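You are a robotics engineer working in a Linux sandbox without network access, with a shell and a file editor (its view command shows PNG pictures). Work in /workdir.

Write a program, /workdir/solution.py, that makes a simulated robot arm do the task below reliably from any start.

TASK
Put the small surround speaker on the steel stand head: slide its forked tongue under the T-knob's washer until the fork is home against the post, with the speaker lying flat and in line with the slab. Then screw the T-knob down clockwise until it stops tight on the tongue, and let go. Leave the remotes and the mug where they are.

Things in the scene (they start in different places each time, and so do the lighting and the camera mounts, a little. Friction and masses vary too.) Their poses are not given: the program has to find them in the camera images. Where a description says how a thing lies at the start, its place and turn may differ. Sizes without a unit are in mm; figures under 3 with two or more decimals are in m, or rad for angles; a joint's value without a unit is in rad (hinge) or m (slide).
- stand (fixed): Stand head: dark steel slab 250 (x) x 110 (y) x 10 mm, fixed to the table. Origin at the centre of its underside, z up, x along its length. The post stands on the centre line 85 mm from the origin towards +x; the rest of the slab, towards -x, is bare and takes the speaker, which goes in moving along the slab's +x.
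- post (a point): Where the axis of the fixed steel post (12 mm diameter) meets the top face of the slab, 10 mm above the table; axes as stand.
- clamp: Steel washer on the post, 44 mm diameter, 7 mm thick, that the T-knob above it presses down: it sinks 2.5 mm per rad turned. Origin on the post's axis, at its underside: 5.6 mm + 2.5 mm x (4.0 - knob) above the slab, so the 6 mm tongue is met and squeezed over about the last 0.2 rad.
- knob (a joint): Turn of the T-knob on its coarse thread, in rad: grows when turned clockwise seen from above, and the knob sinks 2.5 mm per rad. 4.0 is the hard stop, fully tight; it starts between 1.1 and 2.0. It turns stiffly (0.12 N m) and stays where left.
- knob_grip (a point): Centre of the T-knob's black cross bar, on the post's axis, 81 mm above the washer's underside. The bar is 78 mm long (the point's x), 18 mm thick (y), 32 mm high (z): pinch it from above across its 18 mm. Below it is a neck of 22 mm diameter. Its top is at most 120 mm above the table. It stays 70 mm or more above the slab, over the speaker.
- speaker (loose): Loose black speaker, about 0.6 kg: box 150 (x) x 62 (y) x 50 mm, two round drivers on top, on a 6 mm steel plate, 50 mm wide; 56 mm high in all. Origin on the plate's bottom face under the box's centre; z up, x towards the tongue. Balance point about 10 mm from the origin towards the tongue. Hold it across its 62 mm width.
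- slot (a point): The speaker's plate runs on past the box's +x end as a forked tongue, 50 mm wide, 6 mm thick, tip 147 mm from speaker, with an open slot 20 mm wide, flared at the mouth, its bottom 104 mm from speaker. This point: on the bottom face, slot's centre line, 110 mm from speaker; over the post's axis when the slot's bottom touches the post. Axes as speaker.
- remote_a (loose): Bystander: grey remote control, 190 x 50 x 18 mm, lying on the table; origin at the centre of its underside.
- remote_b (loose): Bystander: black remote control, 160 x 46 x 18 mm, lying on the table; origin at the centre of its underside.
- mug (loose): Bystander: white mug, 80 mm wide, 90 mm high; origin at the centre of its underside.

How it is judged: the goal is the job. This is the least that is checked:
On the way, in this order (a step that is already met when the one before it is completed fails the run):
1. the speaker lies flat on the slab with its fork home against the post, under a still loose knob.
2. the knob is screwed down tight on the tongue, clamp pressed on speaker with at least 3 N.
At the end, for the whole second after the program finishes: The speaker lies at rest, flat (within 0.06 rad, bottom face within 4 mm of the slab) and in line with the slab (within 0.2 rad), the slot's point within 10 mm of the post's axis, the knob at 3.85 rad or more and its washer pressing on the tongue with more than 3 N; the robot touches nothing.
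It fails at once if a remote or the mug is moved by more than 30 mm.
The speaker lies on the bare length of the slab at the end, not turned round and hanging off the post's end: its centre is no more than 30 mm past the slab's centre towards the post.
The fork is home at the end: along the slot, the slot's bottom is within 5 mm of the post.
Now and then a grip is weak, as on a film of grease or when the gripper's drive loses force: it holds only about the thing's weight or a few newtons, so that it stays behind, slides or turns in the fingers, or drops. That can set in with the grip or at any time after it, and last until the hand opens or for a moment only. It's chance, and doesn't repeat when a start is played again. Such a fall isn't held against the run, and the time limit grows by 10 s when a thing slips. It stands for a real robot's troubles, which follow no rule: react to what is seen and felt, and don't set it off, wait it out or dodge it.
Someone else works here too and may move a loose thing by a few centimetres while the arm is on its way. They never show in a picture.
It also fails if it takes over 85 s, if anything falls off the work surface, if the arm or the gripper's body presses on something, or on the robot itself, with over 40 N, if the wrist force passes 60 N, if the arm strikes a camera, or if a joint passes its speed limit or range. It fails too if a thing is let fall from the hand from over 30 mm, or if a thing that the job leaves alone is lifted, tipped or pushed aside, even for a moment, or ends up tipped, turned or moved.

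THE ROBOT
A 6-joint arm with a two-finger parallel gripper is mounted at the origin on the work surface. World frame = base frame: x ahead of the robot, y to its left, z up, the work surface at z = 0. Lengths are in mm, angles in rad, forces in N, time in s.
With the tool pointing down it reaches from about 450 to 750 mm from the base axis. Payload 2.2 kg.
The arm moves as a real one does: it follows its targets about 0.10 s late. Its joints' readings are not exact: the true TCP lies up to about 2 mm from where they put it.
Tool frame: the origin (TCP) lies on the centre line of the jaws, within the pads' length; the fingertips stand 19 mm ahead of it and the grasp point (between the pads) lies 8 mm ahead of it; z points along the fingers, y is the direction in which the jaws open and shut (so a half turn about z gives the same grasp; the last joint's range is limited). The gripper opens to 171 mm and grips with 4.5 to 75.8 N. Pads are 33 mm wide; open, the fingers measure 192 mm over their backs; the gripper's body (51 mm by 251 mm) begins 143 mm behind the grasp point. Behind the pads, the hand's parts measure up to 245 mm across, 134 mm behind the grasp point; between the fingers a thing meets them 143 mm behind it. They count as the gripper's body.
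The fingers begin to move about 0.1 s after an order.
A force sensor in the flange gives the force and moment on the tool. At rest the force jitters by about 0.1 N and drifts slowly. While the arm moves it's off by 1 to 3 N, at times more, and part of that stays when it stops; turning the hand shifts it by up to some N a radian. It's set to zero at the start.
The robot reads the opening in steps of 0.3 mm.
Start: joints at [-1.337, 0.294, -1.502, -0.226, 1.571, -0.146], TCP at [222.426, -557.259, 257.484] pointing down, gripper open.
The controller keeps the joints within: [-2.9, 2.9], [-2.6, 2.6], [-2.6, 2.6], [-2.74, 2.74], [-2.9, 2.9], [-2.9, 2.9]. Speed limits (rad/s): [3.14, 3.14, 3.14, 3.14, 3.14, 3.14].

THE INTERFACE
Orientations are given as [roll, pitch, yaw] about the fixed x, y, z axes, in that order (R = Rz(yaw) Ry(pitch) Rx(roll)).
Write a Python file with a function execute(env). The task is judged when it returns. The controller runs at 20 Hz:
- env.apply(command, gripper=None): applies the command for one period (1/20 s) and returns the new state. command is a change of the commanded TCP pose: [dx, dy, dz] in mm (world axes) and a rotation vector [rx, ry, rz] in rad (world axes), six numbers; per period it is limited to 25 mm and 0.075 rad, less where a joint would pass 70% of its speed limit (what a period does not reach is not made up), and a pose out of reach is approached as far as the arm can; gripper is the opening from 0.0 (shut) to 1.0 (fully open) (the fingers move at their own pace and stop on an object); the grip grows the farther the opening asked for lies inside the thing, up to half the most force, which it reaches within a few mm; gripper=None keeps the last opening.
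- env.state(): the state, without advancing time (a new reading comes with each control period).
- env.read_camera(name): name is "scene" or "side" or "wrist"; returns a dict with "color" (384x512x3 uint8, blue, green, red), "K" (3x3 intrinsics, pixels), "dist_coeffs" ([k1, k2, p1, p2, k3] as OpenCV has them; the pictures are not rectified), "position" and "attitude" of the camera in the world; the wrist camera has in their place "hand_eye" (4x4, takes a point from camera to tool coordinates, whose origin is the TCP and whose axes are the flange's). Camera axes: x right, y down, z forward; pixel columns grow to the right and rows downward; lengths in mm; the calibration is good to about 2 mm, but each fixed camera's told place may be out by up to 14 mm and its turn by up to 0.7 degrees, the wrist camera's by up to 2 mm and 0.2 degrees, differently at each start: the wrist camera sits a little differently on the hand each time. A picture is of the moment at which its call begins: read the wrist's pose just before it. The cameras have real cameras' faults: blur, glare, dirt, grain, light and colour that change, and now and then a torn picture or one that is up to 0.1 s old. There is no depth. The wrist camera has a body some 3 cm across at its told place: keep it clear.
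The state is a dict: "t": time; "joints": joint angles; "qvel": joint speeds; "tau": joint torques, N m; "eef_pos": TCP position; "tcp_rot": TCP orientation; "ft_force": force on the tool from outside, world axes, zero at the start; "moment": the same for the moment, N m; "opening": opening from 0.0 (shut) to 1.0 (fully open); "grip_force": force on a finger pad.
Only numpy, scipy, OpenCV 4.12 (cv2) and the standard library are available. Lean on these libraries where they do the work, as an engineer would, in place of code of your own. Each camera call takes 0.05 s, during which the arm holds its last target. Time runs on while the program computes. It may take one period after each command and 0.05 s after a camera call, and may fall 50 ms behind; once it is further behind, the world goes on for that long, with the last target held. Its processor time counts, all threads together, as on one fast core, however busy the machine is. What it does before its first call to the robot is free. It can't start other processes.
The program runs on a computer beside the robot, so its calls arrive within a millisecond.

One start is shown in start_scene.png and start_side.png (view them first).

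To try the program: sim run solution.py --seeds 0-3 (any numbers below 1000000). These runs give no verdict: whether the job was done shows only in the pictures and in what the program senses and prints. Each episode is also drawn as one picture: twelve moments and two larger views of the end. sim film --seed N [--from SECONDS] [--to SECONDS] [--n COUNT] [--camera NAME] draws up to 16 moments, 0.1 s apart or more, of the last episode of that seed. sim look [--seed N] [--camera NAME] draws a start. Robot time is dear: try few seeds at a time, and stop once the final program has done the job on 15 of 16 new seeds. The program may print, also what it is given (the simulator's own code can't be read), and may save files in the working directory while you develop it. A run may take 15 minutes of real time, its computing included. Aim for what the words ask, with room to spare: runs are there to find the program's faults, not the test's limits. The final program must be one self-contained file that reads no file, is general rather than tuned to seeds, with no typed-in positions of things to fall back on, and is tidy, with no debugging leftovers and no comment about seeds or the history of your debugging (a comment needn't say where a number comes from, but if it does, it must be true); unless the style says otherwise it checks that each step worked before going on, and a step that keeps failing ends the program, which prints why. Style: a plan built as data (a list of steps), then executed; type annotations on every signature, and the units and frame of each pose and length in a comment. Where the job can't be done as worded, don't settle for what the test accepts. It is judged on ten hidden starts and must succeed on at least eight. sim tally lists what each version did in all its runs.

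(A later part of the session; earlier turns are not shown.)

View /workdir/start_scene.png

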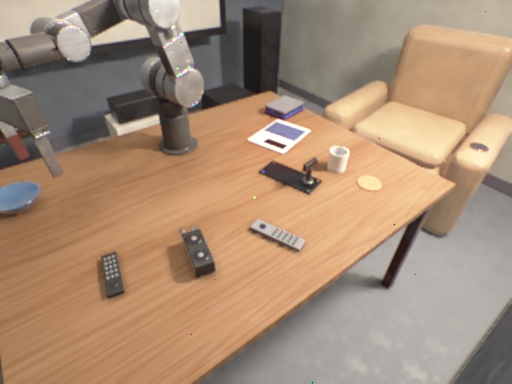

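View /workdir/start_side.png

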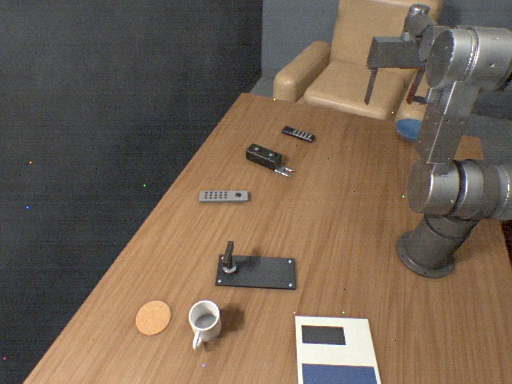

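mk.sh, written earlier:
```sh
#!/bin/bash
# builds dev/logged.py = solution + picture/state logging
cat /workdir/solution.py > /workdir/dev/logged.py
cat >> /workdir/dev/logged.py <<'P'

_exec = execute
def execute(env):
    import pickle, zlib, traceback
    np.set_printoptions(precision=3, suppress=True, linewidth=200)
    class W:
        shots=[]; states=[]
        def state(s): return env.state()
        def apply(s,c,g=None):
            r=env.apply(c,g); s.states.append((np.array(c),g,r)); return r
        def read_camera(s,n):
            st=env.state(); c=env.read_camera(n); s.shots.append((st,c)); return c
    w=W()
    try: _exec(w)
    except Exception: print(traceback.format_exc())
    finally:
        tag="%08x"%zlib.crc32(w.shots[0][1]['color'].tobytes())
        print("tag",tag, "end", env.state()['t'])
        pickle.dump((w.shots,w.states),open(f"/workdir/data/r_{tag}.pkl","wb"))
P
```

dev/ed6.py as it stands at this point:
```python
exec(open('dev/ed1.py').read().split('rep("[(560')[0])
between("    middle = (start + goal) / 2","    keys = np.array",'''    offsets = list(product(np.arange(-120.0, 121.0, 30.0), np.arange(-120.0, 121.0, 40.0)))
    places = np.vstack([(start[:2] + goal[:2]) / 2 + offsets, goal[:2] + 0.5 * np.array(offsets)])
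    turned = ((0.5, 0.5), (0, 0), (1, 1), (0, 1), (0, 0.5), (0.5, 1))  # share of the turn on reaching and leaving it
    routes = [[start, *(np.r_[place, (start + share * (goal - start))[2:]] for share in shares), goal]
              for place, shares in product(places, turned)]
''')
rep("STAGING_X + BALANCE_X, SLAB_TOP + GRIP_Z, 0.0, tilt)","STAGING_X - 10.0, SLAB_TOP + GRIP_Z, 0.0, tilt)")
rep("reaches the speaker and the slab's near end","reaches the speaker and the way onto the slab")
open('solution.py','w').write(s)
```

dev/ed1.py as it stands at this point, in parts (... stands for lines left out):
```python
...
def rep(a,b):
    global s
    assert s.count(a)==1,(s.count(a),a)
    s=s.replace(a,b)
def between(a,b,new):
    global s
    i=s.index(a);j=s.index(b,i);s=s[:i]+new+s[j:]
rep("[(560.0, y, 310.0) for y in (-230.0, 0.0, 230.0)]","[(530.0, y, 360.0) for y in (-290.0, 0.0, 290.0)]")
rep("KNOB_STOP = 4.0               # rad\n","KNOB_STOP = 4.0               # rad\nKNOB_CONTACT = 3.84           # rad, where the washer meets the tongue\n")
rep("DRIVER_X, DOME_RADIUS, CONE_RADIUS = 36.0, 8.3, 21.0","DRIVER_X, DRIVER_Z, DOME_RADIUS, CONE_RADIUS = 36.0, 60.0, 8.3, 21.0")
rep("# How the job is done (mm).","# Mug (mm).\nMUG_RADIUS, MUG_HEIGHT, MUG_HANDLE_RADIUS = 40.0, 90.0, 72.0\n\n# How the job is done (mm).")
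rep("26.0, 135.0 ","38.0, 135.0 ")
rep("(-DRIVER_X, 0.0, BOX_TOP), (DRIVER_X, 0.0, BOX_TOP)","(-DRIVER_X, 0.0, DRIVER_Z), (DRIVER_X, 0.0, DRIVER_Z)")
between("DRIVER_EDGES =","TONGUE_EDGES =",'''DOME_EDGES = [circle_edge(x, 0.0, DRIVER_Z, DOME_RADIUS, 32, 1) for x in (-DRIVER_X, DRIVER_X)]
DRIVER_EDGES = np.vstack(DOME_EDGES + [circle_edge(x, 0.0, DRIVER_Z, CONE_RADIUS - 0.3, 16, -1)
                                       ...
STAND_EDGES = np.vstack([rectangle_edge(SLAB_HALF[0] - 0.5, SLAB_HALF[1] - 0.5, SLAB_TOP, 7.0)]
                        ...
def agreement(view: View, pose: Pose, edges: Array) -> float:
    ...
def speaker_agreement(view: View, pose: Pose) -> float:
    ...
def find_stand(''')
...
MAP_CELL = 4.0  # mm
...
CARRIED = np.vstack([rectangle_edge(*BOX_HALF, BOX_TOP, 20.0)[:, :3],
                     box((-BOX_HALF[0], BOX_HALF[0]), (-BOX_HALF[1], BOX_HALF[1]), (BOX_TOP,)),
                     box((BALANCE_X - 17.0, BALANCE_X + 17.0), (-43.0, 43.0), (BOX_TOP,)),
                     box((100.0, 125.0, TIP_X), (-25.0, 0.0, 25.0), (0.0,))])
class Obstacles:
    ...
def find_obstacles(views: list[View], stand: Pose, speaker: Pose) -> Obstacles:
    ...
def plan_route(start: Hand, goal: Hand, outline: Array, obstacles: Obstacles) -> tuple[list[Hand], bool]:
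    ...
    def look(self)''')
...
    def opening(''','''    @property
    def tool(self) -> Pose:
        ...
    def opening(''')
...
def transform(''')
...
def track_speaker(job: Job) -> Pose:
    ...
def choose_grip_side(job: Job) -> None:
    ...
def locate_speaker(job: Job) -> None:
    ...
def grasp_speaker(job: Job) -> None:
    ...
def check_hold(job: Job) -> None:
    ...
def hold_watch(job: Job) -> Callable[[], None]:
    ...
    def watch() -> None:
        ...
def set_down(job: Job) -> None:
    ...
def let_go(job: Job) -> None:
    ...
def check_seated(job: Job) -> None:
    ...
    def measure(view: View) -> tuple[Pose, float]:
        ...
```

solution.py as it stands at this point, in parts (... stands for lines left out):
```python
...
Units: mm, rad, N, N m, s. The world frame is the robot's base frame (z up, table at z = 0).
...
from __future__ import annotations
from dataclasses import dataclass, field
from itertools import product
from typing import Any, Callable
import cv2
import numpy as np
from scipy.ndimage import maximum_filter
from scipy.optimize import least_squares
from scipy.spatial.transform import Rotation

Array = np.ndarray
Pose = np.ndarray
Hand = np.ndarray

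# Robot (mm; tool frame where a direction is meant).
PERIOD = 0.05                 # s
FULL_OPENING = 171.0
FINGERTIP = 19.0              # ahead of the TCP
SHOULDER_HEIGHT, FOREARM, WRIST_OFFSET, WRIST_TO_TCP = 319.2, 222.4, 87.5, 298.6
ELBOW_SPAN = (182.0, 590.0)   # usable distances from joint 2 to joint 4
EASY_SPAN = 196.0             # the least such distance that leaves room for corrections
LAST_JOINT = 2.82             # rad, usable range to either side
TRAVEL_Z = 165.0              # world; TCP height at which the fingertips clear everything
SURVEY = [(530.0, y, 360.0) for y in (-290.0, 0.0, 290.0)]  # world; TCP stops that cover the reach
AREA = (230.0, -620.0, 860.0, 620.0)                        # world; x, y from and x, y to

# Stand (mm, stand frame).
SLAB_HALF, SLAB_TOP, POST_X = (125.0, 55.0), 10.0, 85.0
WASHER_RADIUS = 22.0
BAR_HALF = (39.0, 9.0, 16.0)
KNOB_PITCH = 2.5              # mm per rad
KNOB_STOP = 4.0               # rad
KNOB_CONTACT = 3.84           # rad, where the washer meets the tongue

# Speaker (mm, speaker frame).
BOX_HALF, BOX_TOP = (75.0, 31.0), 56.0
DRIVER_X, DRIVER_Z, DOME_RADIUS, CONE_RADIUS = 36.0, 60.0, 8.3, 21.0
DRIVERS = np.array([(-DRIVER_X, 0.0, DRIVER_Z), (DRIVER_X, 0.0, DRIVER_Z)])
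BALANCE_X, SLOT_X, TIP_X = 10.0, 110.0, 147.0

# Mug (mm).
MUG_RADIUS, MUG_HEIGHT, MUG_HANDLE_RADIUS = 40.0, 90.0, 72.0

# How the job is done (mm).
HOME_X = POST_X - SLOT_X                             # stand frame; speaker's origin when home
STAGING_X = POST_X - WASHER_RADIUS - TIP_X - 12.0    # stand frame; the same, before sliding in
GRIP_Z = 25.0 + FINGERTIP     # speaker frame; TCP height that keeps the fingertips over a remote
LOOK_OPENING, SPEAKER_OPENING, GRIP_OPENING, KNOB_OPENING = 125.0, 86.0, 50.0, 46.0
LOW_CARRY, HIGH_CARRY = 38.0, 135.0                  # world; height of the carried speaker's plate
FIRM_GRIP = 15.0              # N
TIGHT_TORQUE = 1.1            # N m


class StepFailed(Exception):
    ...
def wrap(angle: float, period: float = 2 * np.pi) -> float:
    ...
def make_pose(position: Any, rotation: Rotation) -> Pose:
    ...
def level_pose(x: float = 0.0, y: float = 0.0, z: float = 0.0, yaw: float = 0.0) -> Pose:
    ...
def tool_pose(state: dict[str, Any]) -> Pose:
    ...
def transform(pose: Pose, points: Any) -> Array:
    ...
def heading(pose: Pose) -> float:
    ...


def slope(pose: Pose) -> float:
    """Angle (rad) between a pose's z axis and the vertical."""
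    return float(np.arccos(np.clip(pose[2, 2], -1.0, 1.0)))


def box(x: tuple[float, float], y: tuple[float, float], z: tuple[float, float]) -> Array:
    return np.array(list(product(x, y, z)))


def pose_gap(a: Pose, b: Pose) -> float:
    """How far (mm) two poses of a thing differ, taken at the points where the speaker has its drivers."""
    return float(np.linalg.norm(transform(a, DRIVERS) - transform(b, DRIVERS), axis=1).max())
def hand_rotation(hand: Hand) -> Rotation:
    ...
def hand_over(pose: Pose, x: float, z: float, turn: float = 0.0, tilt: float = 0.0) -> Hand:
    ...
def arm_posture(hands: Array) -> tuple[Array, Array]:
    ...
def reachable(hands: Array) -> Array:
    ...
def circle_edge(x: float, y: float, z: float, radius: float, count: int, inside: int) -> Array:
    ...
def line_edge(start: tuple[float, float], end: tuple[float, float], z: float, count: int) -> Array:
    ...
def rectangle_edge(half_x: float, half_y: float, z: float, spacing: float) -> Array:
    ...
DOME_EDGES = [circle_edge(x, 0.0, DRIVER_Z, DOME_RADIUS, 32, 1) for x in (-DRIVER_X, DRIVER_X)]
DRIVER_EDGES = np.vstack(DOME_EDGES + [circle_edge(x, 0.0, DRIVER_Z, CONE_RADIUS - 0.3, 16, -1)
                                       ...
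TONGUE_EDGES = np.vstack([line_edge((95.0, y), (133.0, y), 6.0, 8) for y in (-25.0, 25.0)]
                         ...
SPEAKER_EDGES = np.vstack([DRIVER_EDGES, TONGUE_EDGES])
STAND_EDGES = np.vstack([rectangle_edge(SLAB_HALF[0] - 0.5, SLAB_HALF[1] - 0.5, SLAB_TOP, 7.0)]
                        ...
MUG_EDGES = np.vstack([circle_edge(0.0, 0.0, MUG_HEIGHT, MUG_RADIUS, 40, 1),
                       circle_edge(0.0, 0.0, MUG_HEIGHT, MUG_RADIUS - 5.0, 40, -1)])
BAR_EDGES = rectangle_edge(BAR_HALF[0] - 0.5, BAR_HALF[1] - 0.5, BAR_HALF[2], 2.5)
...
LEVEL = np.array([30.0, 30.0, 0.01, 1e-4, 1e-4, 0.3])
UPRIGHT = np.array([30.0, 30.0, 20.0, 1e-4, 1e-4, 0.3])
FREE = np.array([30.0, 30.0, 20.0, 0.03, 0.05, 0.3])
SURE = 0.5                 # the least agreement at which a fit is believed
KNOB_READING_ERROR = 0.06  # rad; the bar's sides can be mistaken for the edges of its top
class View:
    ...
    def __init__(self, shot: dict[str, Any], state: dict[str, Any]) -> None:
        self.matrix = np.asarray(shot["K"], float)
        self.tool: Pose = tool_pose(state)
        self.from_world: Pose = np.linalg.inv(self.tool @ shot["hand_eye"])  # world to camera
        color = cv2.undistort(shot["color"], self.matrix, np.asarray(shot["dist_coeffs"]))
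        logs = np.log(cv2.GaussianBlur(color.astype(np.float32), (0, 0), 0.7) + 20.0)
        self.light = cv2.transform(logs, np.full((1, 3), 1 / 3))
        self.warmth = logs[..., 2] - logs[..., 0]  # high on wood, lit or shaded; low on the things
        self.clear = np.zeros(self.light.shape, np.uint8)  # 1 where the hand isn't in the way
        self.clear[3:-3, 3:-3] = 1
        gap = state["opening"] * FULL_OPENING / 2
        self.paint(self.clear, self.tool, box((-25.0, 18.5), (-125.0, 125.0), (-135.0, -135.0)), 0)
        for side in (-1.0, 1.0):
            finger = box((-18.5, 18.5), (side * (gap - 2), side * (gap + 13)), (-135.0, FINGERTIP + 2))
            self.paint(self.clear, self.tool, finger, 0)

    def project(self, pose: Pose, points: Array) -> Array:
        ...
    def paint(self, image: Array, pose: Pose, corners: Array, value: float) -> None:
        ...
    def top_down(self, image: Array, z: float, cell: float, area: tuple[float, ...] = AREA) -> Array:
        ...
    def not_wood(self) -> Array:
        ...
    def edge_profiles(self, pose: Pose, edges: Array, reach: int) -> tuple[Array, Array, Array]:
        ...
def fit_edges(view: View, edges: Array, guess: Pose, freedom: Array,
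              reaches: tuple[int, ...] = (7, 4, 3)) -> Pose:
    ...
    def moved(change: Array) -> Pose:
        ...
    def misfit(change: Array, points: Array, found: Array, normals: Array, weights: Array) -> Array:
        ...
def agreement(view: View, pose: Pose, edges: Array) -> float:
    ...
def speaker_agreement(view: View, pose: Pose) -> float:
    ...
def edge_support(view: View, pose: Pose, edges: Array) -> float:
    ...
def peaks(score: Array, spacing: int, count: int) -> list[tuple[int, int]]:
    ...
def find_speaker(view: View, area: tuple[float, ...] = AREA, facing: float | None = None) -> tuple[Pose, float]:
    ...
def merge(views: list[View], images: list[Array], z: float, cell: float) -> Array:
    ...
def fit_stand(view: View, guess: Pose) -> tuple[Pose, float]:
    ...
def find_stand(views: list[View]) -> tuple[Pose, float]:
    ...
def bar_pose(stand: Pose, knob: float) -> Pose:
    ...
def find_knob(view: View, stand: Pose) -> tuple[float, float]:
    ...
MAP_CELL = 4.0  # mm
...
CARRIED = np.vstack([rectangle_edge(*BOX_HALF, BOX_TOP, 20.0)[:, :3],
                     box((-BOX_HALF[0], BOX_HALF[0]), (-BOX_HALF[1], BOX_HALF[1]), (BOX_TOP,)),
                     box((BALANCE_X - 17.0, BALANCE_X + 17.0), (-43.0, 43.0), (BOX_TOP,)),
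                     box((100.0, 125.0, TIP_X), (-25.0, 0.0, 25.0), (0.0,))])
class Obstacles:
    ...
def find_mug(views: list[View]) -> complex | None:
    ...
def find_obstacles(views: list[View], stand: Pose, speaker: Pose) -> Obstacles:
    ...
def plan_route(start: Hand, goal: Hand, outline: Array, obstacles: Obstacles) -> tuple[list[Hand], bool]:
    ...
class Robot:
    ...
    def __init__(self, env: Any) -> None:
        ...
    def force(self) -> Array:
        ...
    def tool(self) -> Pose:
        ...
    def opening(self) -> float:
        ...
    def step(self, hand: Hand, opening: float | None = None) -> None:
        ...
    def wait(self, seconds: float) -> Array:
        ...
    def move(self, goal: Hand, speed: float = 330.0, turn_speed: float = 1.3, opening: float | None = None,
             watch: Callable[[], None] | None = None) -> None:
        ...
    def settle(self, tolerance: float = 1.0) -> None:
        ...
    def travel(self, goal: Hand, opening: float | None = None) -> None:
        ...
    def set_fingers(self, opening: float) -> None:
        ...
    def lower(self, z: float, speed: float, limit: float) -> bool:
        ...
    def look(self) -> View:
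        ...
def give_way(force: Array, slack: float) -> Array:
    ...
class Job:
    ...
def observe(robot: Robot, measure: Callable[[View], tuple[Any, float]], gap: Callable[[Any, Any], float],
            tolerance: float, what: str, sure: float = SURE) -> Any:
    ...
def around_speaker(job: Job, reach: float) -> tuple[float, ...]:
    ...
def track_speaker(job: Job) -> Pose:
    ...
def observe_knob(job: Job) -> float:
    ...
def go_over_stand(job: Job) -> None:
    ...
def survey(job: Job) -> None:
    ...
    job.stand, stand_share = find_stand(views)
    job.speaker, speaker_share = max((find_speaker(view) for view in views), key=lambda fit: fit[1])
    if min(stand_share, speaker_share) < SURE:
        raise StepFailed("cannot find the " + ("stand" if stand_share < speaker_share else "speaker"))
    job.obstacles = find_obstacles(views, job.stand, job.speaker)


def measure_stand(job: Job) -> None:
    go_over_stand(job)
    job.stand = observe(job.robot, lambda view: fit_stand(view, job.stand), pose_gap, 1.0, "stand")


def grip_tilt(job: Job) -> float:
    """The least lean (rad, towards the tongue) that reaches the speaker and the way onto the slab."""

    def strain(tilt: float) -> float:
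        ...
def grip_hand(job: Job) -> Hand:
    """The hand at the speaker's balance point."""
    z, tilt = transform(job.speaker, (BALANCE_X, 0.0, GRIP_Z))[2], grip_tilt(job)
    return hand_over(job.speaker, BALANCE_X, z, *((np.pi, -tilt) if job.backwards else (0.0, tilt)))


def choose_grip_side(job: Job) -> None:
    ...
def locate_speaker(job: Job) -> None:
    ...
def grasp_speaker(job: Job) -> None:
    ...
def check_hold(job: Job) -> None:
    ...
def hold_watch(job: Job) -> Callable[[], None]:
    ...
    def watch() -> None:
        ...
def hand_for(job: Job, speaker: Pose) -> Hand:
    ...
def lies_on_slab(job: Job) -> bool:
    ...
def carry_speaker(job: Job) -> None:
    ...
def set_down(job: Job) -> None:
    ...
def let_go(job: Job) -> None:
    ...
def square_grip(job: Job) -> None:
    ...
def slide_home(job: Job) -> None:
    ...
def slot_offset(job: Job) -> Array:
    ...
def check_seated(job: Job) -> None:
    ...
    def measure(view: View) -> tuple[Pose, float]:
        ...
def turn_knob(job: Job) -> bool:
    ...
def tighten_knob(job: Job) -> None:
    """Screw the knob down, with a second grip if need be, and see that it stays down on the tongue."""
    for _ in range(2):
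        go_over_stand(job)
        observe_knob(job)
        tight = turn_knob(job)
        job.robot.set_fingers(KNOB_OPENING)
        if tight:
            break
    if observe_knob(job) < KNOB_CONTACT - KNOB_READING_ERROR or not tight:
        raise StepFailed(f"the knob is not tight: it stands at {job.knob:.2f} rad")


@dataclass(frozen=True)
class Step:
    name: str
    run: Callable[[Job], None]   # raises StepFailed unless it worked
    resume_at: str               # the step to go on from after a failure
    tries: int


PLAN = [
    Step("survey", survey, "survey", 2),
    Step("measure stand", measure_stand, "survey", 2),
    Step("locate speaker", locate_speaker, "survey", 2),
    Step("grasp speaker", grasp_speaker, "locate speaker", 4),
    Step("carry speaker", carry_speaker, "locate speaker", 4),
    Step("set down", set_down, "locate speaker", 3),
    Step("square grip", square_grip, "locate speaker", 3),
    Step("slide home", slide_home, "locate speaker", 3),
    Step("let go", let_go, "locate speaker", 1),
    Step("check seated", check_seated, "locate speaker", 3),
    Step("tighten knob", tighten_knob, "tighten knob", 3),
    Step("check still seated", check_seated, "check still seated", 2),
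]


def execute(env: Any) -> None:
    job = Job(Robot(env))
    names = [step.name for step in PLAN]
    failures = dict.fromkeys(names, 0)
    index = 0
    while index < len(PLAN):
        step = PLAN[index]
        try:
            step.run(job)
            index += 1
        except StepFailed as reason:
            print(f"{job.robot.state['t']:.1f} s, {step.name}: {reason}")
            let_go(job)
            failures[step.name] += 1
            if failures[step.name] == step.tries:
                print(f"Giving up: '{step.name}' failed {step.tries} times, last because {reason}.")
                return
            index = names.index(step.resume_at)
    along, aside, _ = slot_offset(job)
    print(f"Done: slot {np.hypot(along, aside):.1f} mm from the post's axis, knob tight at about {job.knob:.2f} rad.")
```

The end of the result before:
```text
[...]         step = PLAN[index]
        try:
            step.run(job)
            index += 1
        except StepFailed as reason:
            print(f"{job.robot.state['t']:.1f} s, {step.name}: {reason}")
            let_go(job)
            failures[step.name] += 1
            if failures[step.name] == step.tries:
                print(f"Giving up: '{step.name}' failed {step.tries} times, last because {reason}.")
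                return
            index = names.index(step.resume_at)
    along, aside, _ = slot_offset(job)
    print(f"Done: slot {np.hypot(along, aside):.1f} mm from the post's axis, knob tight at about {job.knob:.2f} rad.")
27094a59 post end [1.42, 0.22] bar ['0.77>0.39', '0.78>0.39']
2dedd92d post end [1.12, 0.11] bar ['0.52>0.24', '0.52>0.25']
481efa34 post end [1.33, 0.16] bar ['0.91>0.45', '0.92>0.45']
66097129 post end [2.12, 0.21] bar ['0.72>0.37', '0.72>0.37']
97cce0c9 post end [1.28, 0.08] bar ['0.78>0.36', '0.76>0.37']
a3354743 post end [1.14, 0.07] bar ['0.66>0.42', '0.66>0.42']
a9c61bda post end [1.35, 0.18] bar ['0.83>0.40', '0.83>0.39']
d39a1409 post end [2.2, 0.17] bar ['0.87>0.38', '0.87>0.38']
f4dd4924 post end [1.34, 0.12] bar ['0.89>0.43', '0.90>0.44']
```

```bash
cd /workdir; cat > dev/ed8.py <<'E'
exec(open('dev/ed1.py').read().split('rep("[(560')[0])
rep('''    z, tilt = transform(job.speaker, (BALANCE_X, 0.0, GRIP_Z))[2], grip_tilt(job)
    return hand_over(job.speaker, BALANCE_X, z, *((np.pi, -tilt) if job.backwards else (0.0, tilt)))''',
'''    grip, tilt = job.speaker @ level_pose(BALANCE_X, 0.0, GRIP_Z), grip_tilt(job)
    return hand_over(grip, 0.0, grip[2, 3], *((np.pi, -tilt) if job.backwards else (0.0, tilt)))''')
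rep("125.0, 86.0, 50.0, 46.0","125.0, 83.0, 50.0, 46.0  # gaps between the pads")
rep("keeps the fingertips over a remote","keeps the fingertips higher than a remote")
rep("def box(x: tuple[float, float], y: tuple[float, float], z: tuple[float, float]) -> Array:\n",
'def box(x: tuple[float, ...], y: tuple[float, ...], z: tuple[float, ...]) -> Array:\n    """The points made of every combination of the given coordinates, such as a box\'s corners."""\n')
rep("# Robot (mm; tool frame where a direction is meant).","# Robot (mm).")
rep("# ahead of the TCP","# tool frame; ahead of the TCP")
rep("        gap = state[\"opening\"] * FULL_OPENING / 2\n","        gap = state[\"opening\"] * FULL_OPENING / 2  # this and the hand's boxes: mm, tool frame\n")
rep("# Stand (mm, stand frame).","# Stand (mm, stand frame: origin under the slab's centre, x towards the post).")
rep("# Speaker (mm, speaker frame).","# Speaker (mm, speaker frame: origin under the box's centre, x towards the tongue).")
rep("# Mug (mm).","# Mug (mm, from its axis and from the table).")
rep('''class Step:
''','''class Step:
    """One entry of the plan."""
''')
rep("    tries: int\n","    tries: int                   # the program gives up after this many failures\n")
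rep("def execute(env: Any) -> None:\n",'def execute(env: Any) -> None:\n    """Work through PLAN; after a failure, free the hand and resume where the step says."""\n')
rep("def measure_stand(job: Job) -> None:\n",'def measure_stand(job: Job) -> None:\n    """Refine the stand\'s pose from close above."""\n')
open('solution.py','w').write(s)
E
python3 dev/ed8.py; dev/mk.sh
python3 - <<'E'
s=open('/workdir/dev/logged.py').read()
s=s.replace("r=env.apply(c,g);","g=s.fault(g); r=env.apply(c,g);").replace("        def state(s): return env.state()\n",'''        def state(s): return env.state()
        a=b=0
        def fault(s,g):
            st=env.state()
            if s.a or (st["grip_force"]>20 and st["opening"]>.3 and st["eef_pos"][1]<-118):
                s.a+=1
                if s.a==1: return 0.45
                if s.a==5: return 0.29
            if s.b or (st["grip_force"]>20 and st["opening"]<.15):
                s.b+=1
                if s.b==25: return 0.16
            return g
''')
open('/workdir/dev/drop.py','w').write(s)
E
sim run dev/drop.py --seeds 11; sim film --seed 11 --from 17 --to 32 --n 16 --camera wrist
```

```text
seed 11: ran (53.53 s, 0.48 s of it while the program computed)
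  peaks (forces smoothed over 0.04 s; joint_speed as a share of its limit): {'wrist_N': 22.75, 'joint_speed': 0.42}
  printed:
    19.6 s, carry speaker: the grip on the speaker gave way
    42.0 s, tighten knob: the knob slipped in the fingers
    Done: slot 0.2 mm from the post's axis, knob tight at about 3.86 rad.
    tag f4dd4924 end 52.1333
seed 11 drawn, picture: /workdir/pics/film_19_11.png
1 run
picture: /workdir/pics/part_0_11.png
```

View /workdir/pics/part_0_11.png

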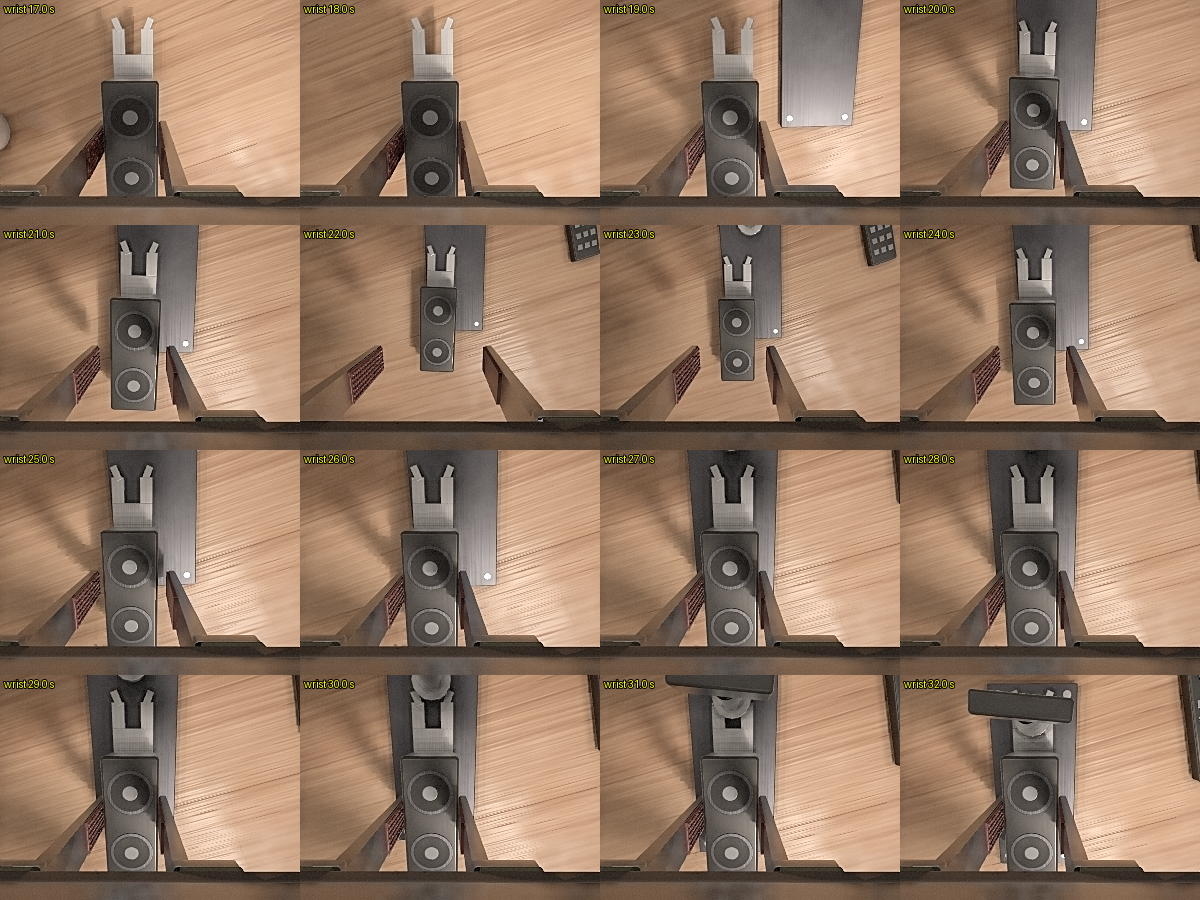

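```bash
cd /workdir; sim run solution.py --seeds 100-103 && sim run solution.py --seeds 104-107
```

```text
seed 100: ran (43.83 s, 0.43 s of it while the program computed)
  peaks (forces smoothed over 0.04 s; joint_speed as a share of its limit): {'wrist_N': 20.71, 'joint_speed': 0.58}
  printed:
    Done: slot 1.1 mm from the post's axis, knob tight at about 3.87 rad.
seed 101: ran (44.57 s, 0.37 s of it while the program computed)
  peaks (forces smoothed over 0.04 s; joint_speed as a share of its limit): {'wrist_N': 17.22, 'joint_speed': 0.5}
  printed:
    Done: slot 0.1 mm from the post's axis, knob tight at about 3.87 rad.
seed 102: ran (42.53 s, 0.38 s of it while the program computed)
  peaks (forces smoothed over 0.04 s; joint_speed as a share of its limit): {'wrist_N': 15.16, 'joint_speed': 0.44}; upsets: ['speaker was moved 26 mm at 10.3 s']
  printed:
    Done: slot 0.7 mm from the post's axis, knob tight at about 3.87 rad.
seed 103: ran (45.09 s, 0.39 s of it while the program computed)
  peaks (forces smoothed over 0.04 s; joint_speed as a share of its limit): {'wrist_N': 9.95, 'joint_speed': 0.44}; upsets: ['speaker was moved 18 mm at 10.2 s']
  printed:
    Done: slot 0.5 mm from the post's axis, knob tight at about 3.87 rad.
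seed 100 drawn, picture: /workdir/pics/film_23_100.png
seed 101 drawn, picture: /workdir/pics/film_23_101.png
seed 102 drawn, picture: /workdir/pics/film_23_102.png
seed 103 drawn, picture: /workdir/pics/film_23_103.png
4 run
seed 104: ran (40.42 s, 0.37 s of it while the program computed)
  peaks (forces smoothed over 0.04 s; joint_speed as a share of its limit): {'wrist_N': 18.39, 'joint_speed': 0.42}
  printed:
    Done: slot 0.8 mm from the post's axis, knob tight at about 3.81 rad.
seed 105: ran (41.18 s, 0.38 s of it while the program computed)
  peaks (forces smoothed over 0.04 s; joint_speed as a share of its limit): {'wrist_N': 16.8, 'joint_speed': 0.44}; upsets: ['speaker was moved 29 mm at 10.0 s']
  printed:
    Done: slot 0.6 mm from the post's axis, knob tight at about 3.86 rad.
seed 106: ran (55.06 s, 0.41 s of it while the program computed)
  peaks (forces smoothed over 0.04 s; joint_speed as a share of its limit): {'wrist_N': 22.14, 'joint_speed': 0.42}
  printed:
    Done: slot 0.9 mm from the post's axis, knob tight at about 3.87 rad.
seed 107: ran (42.28 s, 0.38 s of it while the program computed)
  peaks (forces smoothed over 0.04 s; joint_speed as a share of its limit): {'wrist_N': 11.9, 'joint_speed': 0.45}
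  printed:
    Done: slot 0.8 mm from the post's axis, knob tight at about 3.87 rad.
seed 104 drawn, picture: /workdir/pics/film_27_104.png
seed 105 drawn, picture: /workdir/pics/film_27_105.png
seed 106 drawn, picture: /workdir/pics/film_27_106.png
seed 107 drawn, picture: /workdir/pics/film_27_107.png
4 run
```

View /workdir/pics/film_27_104.png

```bash
cd /workdir; python3 - <<'E'
import cv2,numpy as np,glob
ims=[]
for s in range(100,108):
    im=cv2.imread(glob.glob(f'pics/film_*_{s}.png')[0])[675:,:600]
    c=cv2.resize(im[20:330,190:370],None,fx=2,fy=2,interpolation=cv2.INTER_CUBIC);cv2.putText(c,str(s),(5,25),0,.8,(0,255,255),2);ims.append(c)
cv2.imwrite('dev/t.png',np.vstack([np.hstack(ims[:4]),np.hstack(ims[4:])]))
E
```

View /workdir/dev/t.png

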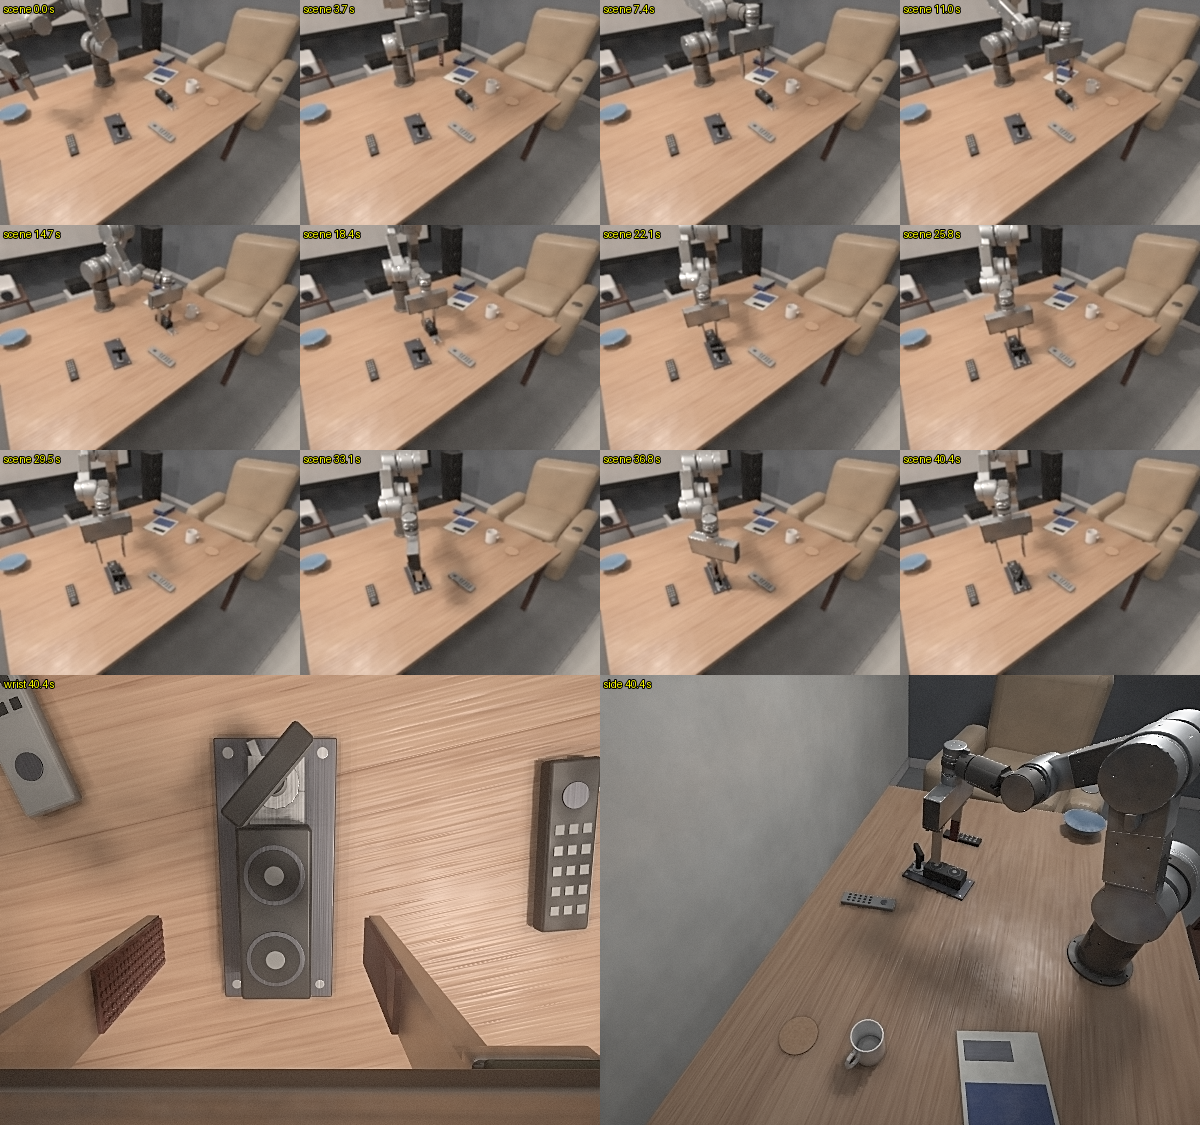

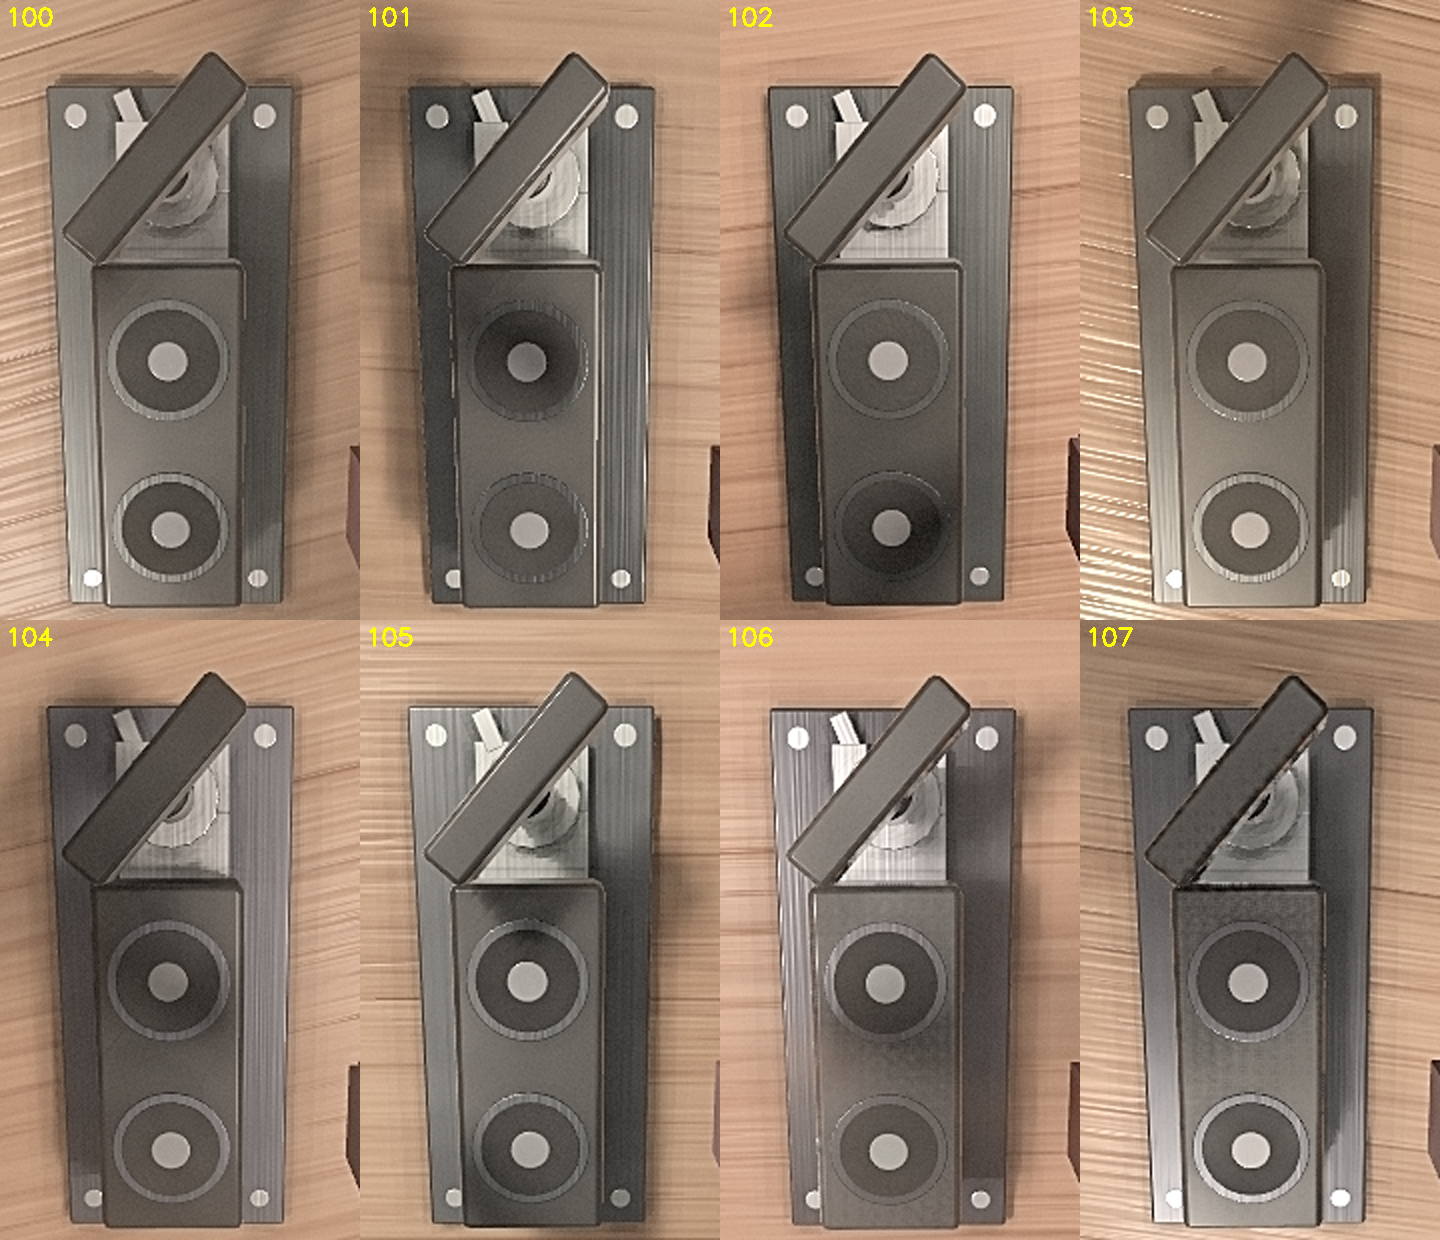

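```bash
cd /workdir; sim run solution.py --seeds 108-111 | grep -v drawn; sim run solution.py --seeds 112-115 | grep -v drawn; sim tally | tail -2; python3 - <<'E'
import cv2,numpy as np,glob
ims=[]
for s in range(108,116):
    im=cv2.imread(glob.glob(f'pics/film_*_{s}.png')[0])[675:,:600]
    c=cv2.resize(im[20:330,190:370],None,fx=2,fy=2,interpolation=cv2.INTER_CUBIC);cv2.putText(c,str(s),(5,25),0,.8,(0,255,255),2);ims.append(c)
cv2.imwrite('dev/t.png',np.vstack([np.hstack(ims[:4]),np.hstack(ims[4:])]))
E
```

View /workdir/dev/t.png

```text
seed 108: ran (41.4 s, 0.45 s of it while the program computed)
  peaks (forces smoothed over 0.04 s; joint_speed as a share of its limit): {'wrist_N': 22.15, 'joint_speed': 0.42}; upsets: ['speaker was moved 27 mm at 9.8 s']
  printed:
    Done: slot 0.5 mm from the post's axis, knob tight at about 3.86 rad.
seed 109: ran (39.23 s, 0.38 s of it while the program computed)
  peaks (forces smoothed over 0.04 s; joint_speed as a share of its limit): {'wrist_N': 22.35, 'joint_speed': 0.41}
  printed:
    Done: slot 1.7 mm from the post's axis, knob tight at about 3.87 rad.
seed 110: ran (41.2 s, 0.4 s of it while the program computed)
  peaks (forces smoothed over 0.04 s; joint_speed as a share of its limit): {'wrist_N': 11.05, 'joint_speed': 0.58}
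  printed:
    Done: slot 0.4 mm from the post's axis, knob tight at about 3.86 rad.
seed 111: ran (49.83 s, 0.48 s of it while the program computed)
  peaks (forces smoothed over 0.04 s; joint_speed as a share of its limit): {'wrist_N': 14.17, 'joint_speed': 0.57}
  printed:
    16.0 s, carry speaker: the speaker slipped in the fingers
    Done: slot 1.1 mm from the post's axis, knob tight at about 3.87 rad.
4 run
seed 112: ran (39.67 s, 0.37 s of it while the program computed)
  peaks (forces smoothed over 0.04 s; joint_speed as a share of its limit): {'wrist_N': 22.48, 'joint_speed': 0.4}
  printed:
    Done: slot 0.5 mm from the post's axis, knob tight at about 3.86 rad.
seed 113: ran (43.88 s, 0.38 s of it while the program computed)
  peaks (forces smoothed over 0.04 s; joint_speed as a share of its limit): {'wrist_N': 12.13, 'joint_speed': 0.46}
  printed:
    Done: slot 1.6 mm from the post's axis, knob tight at about 3.86 rad.
seed 114: ran (41.62 s, 0.37 s of it while the program computed)
  peaks (forces smoothed over 0.04 s; joint_speed as a share of its limit): {'wrist_N': 12.22, 'joint_speed': 0.41}
  printed:
    Done: slot 0.4 mm from the post's axis, knob tight at about 3.86 rad.
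seed 115: ran (40.56 s, 0.41 s of it while the program computed)
  peaks (forces smoothed over 0.04 s; joint_speed as a share of its limit): {'wrist_N': 19.12, 'joint_speed': 0.41}
  printed:
    Done: slot 0.6 mm from the post's axis, knob tight at about 3.87 rad.
4 run
version 13, dev/drop.py: 1 runs, on seeds 11; peak wrist force 23 N, highest fall 10 mm, largest shift of a thing to be left alone 0 mm
version 14, solution.py as it stands: 16 runs, on seeds 100-115; peak wrist force 22 N, highest fall 0 mm, largest shift of a thing to be left alone 0 mm
```

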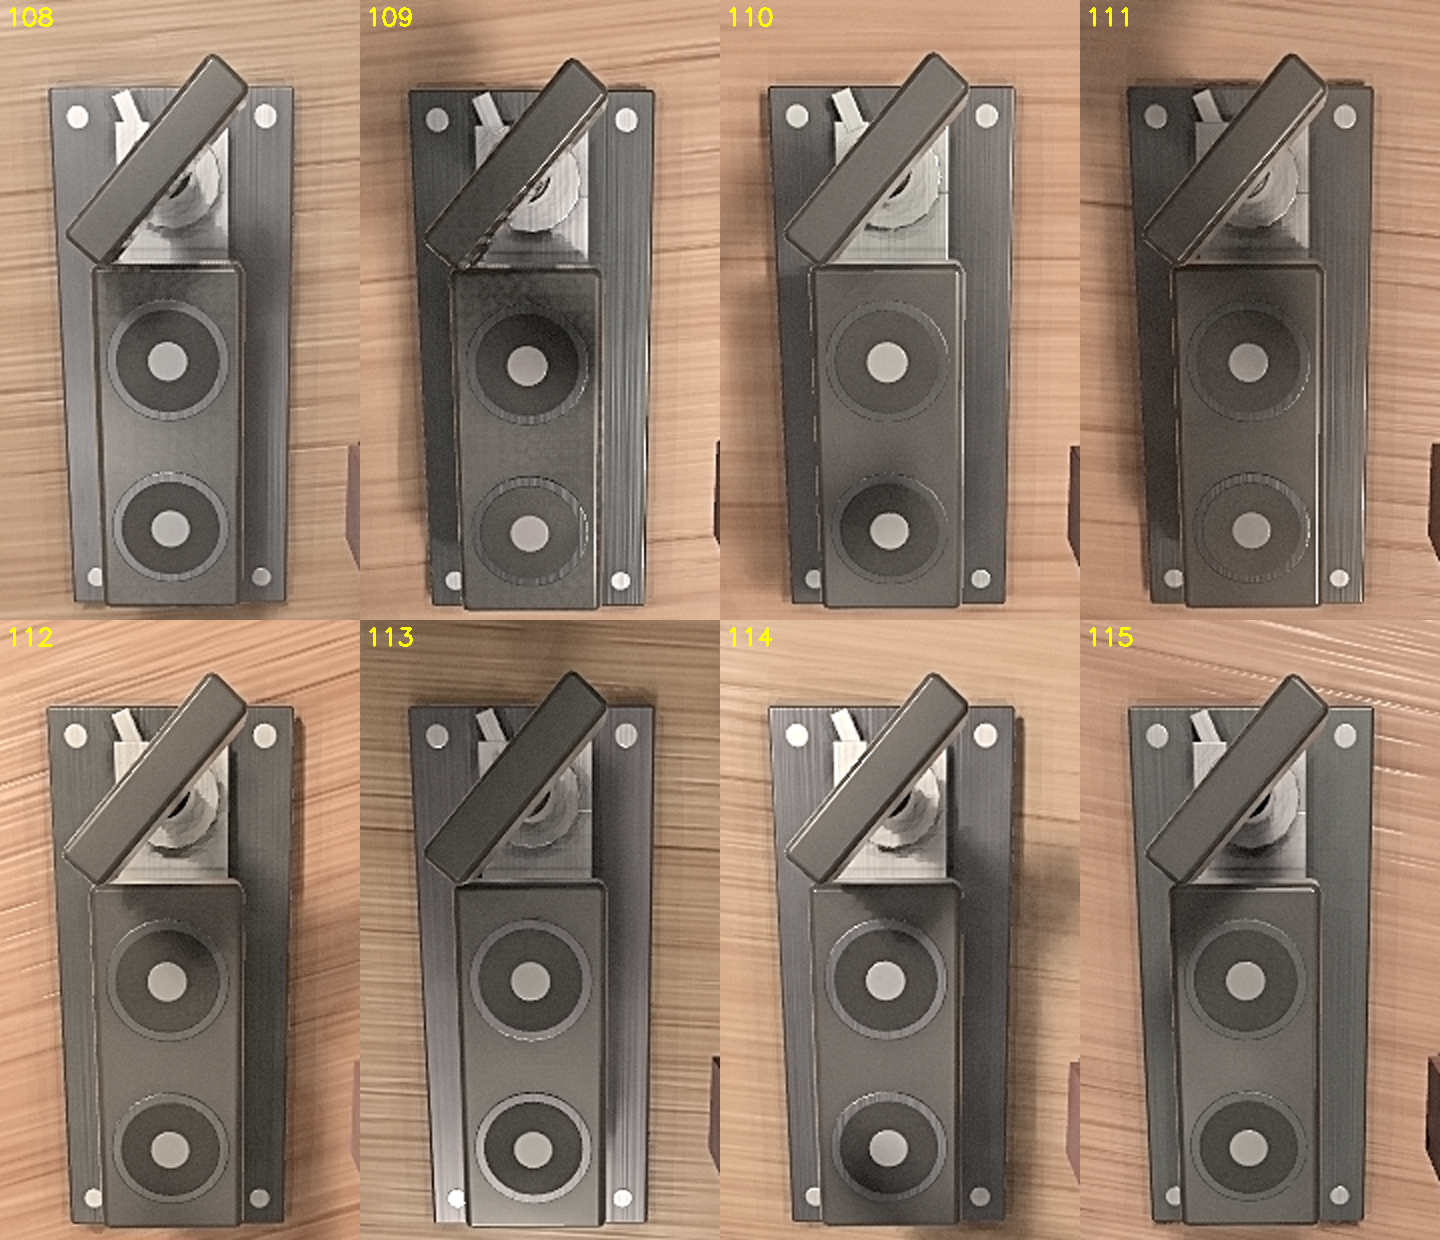

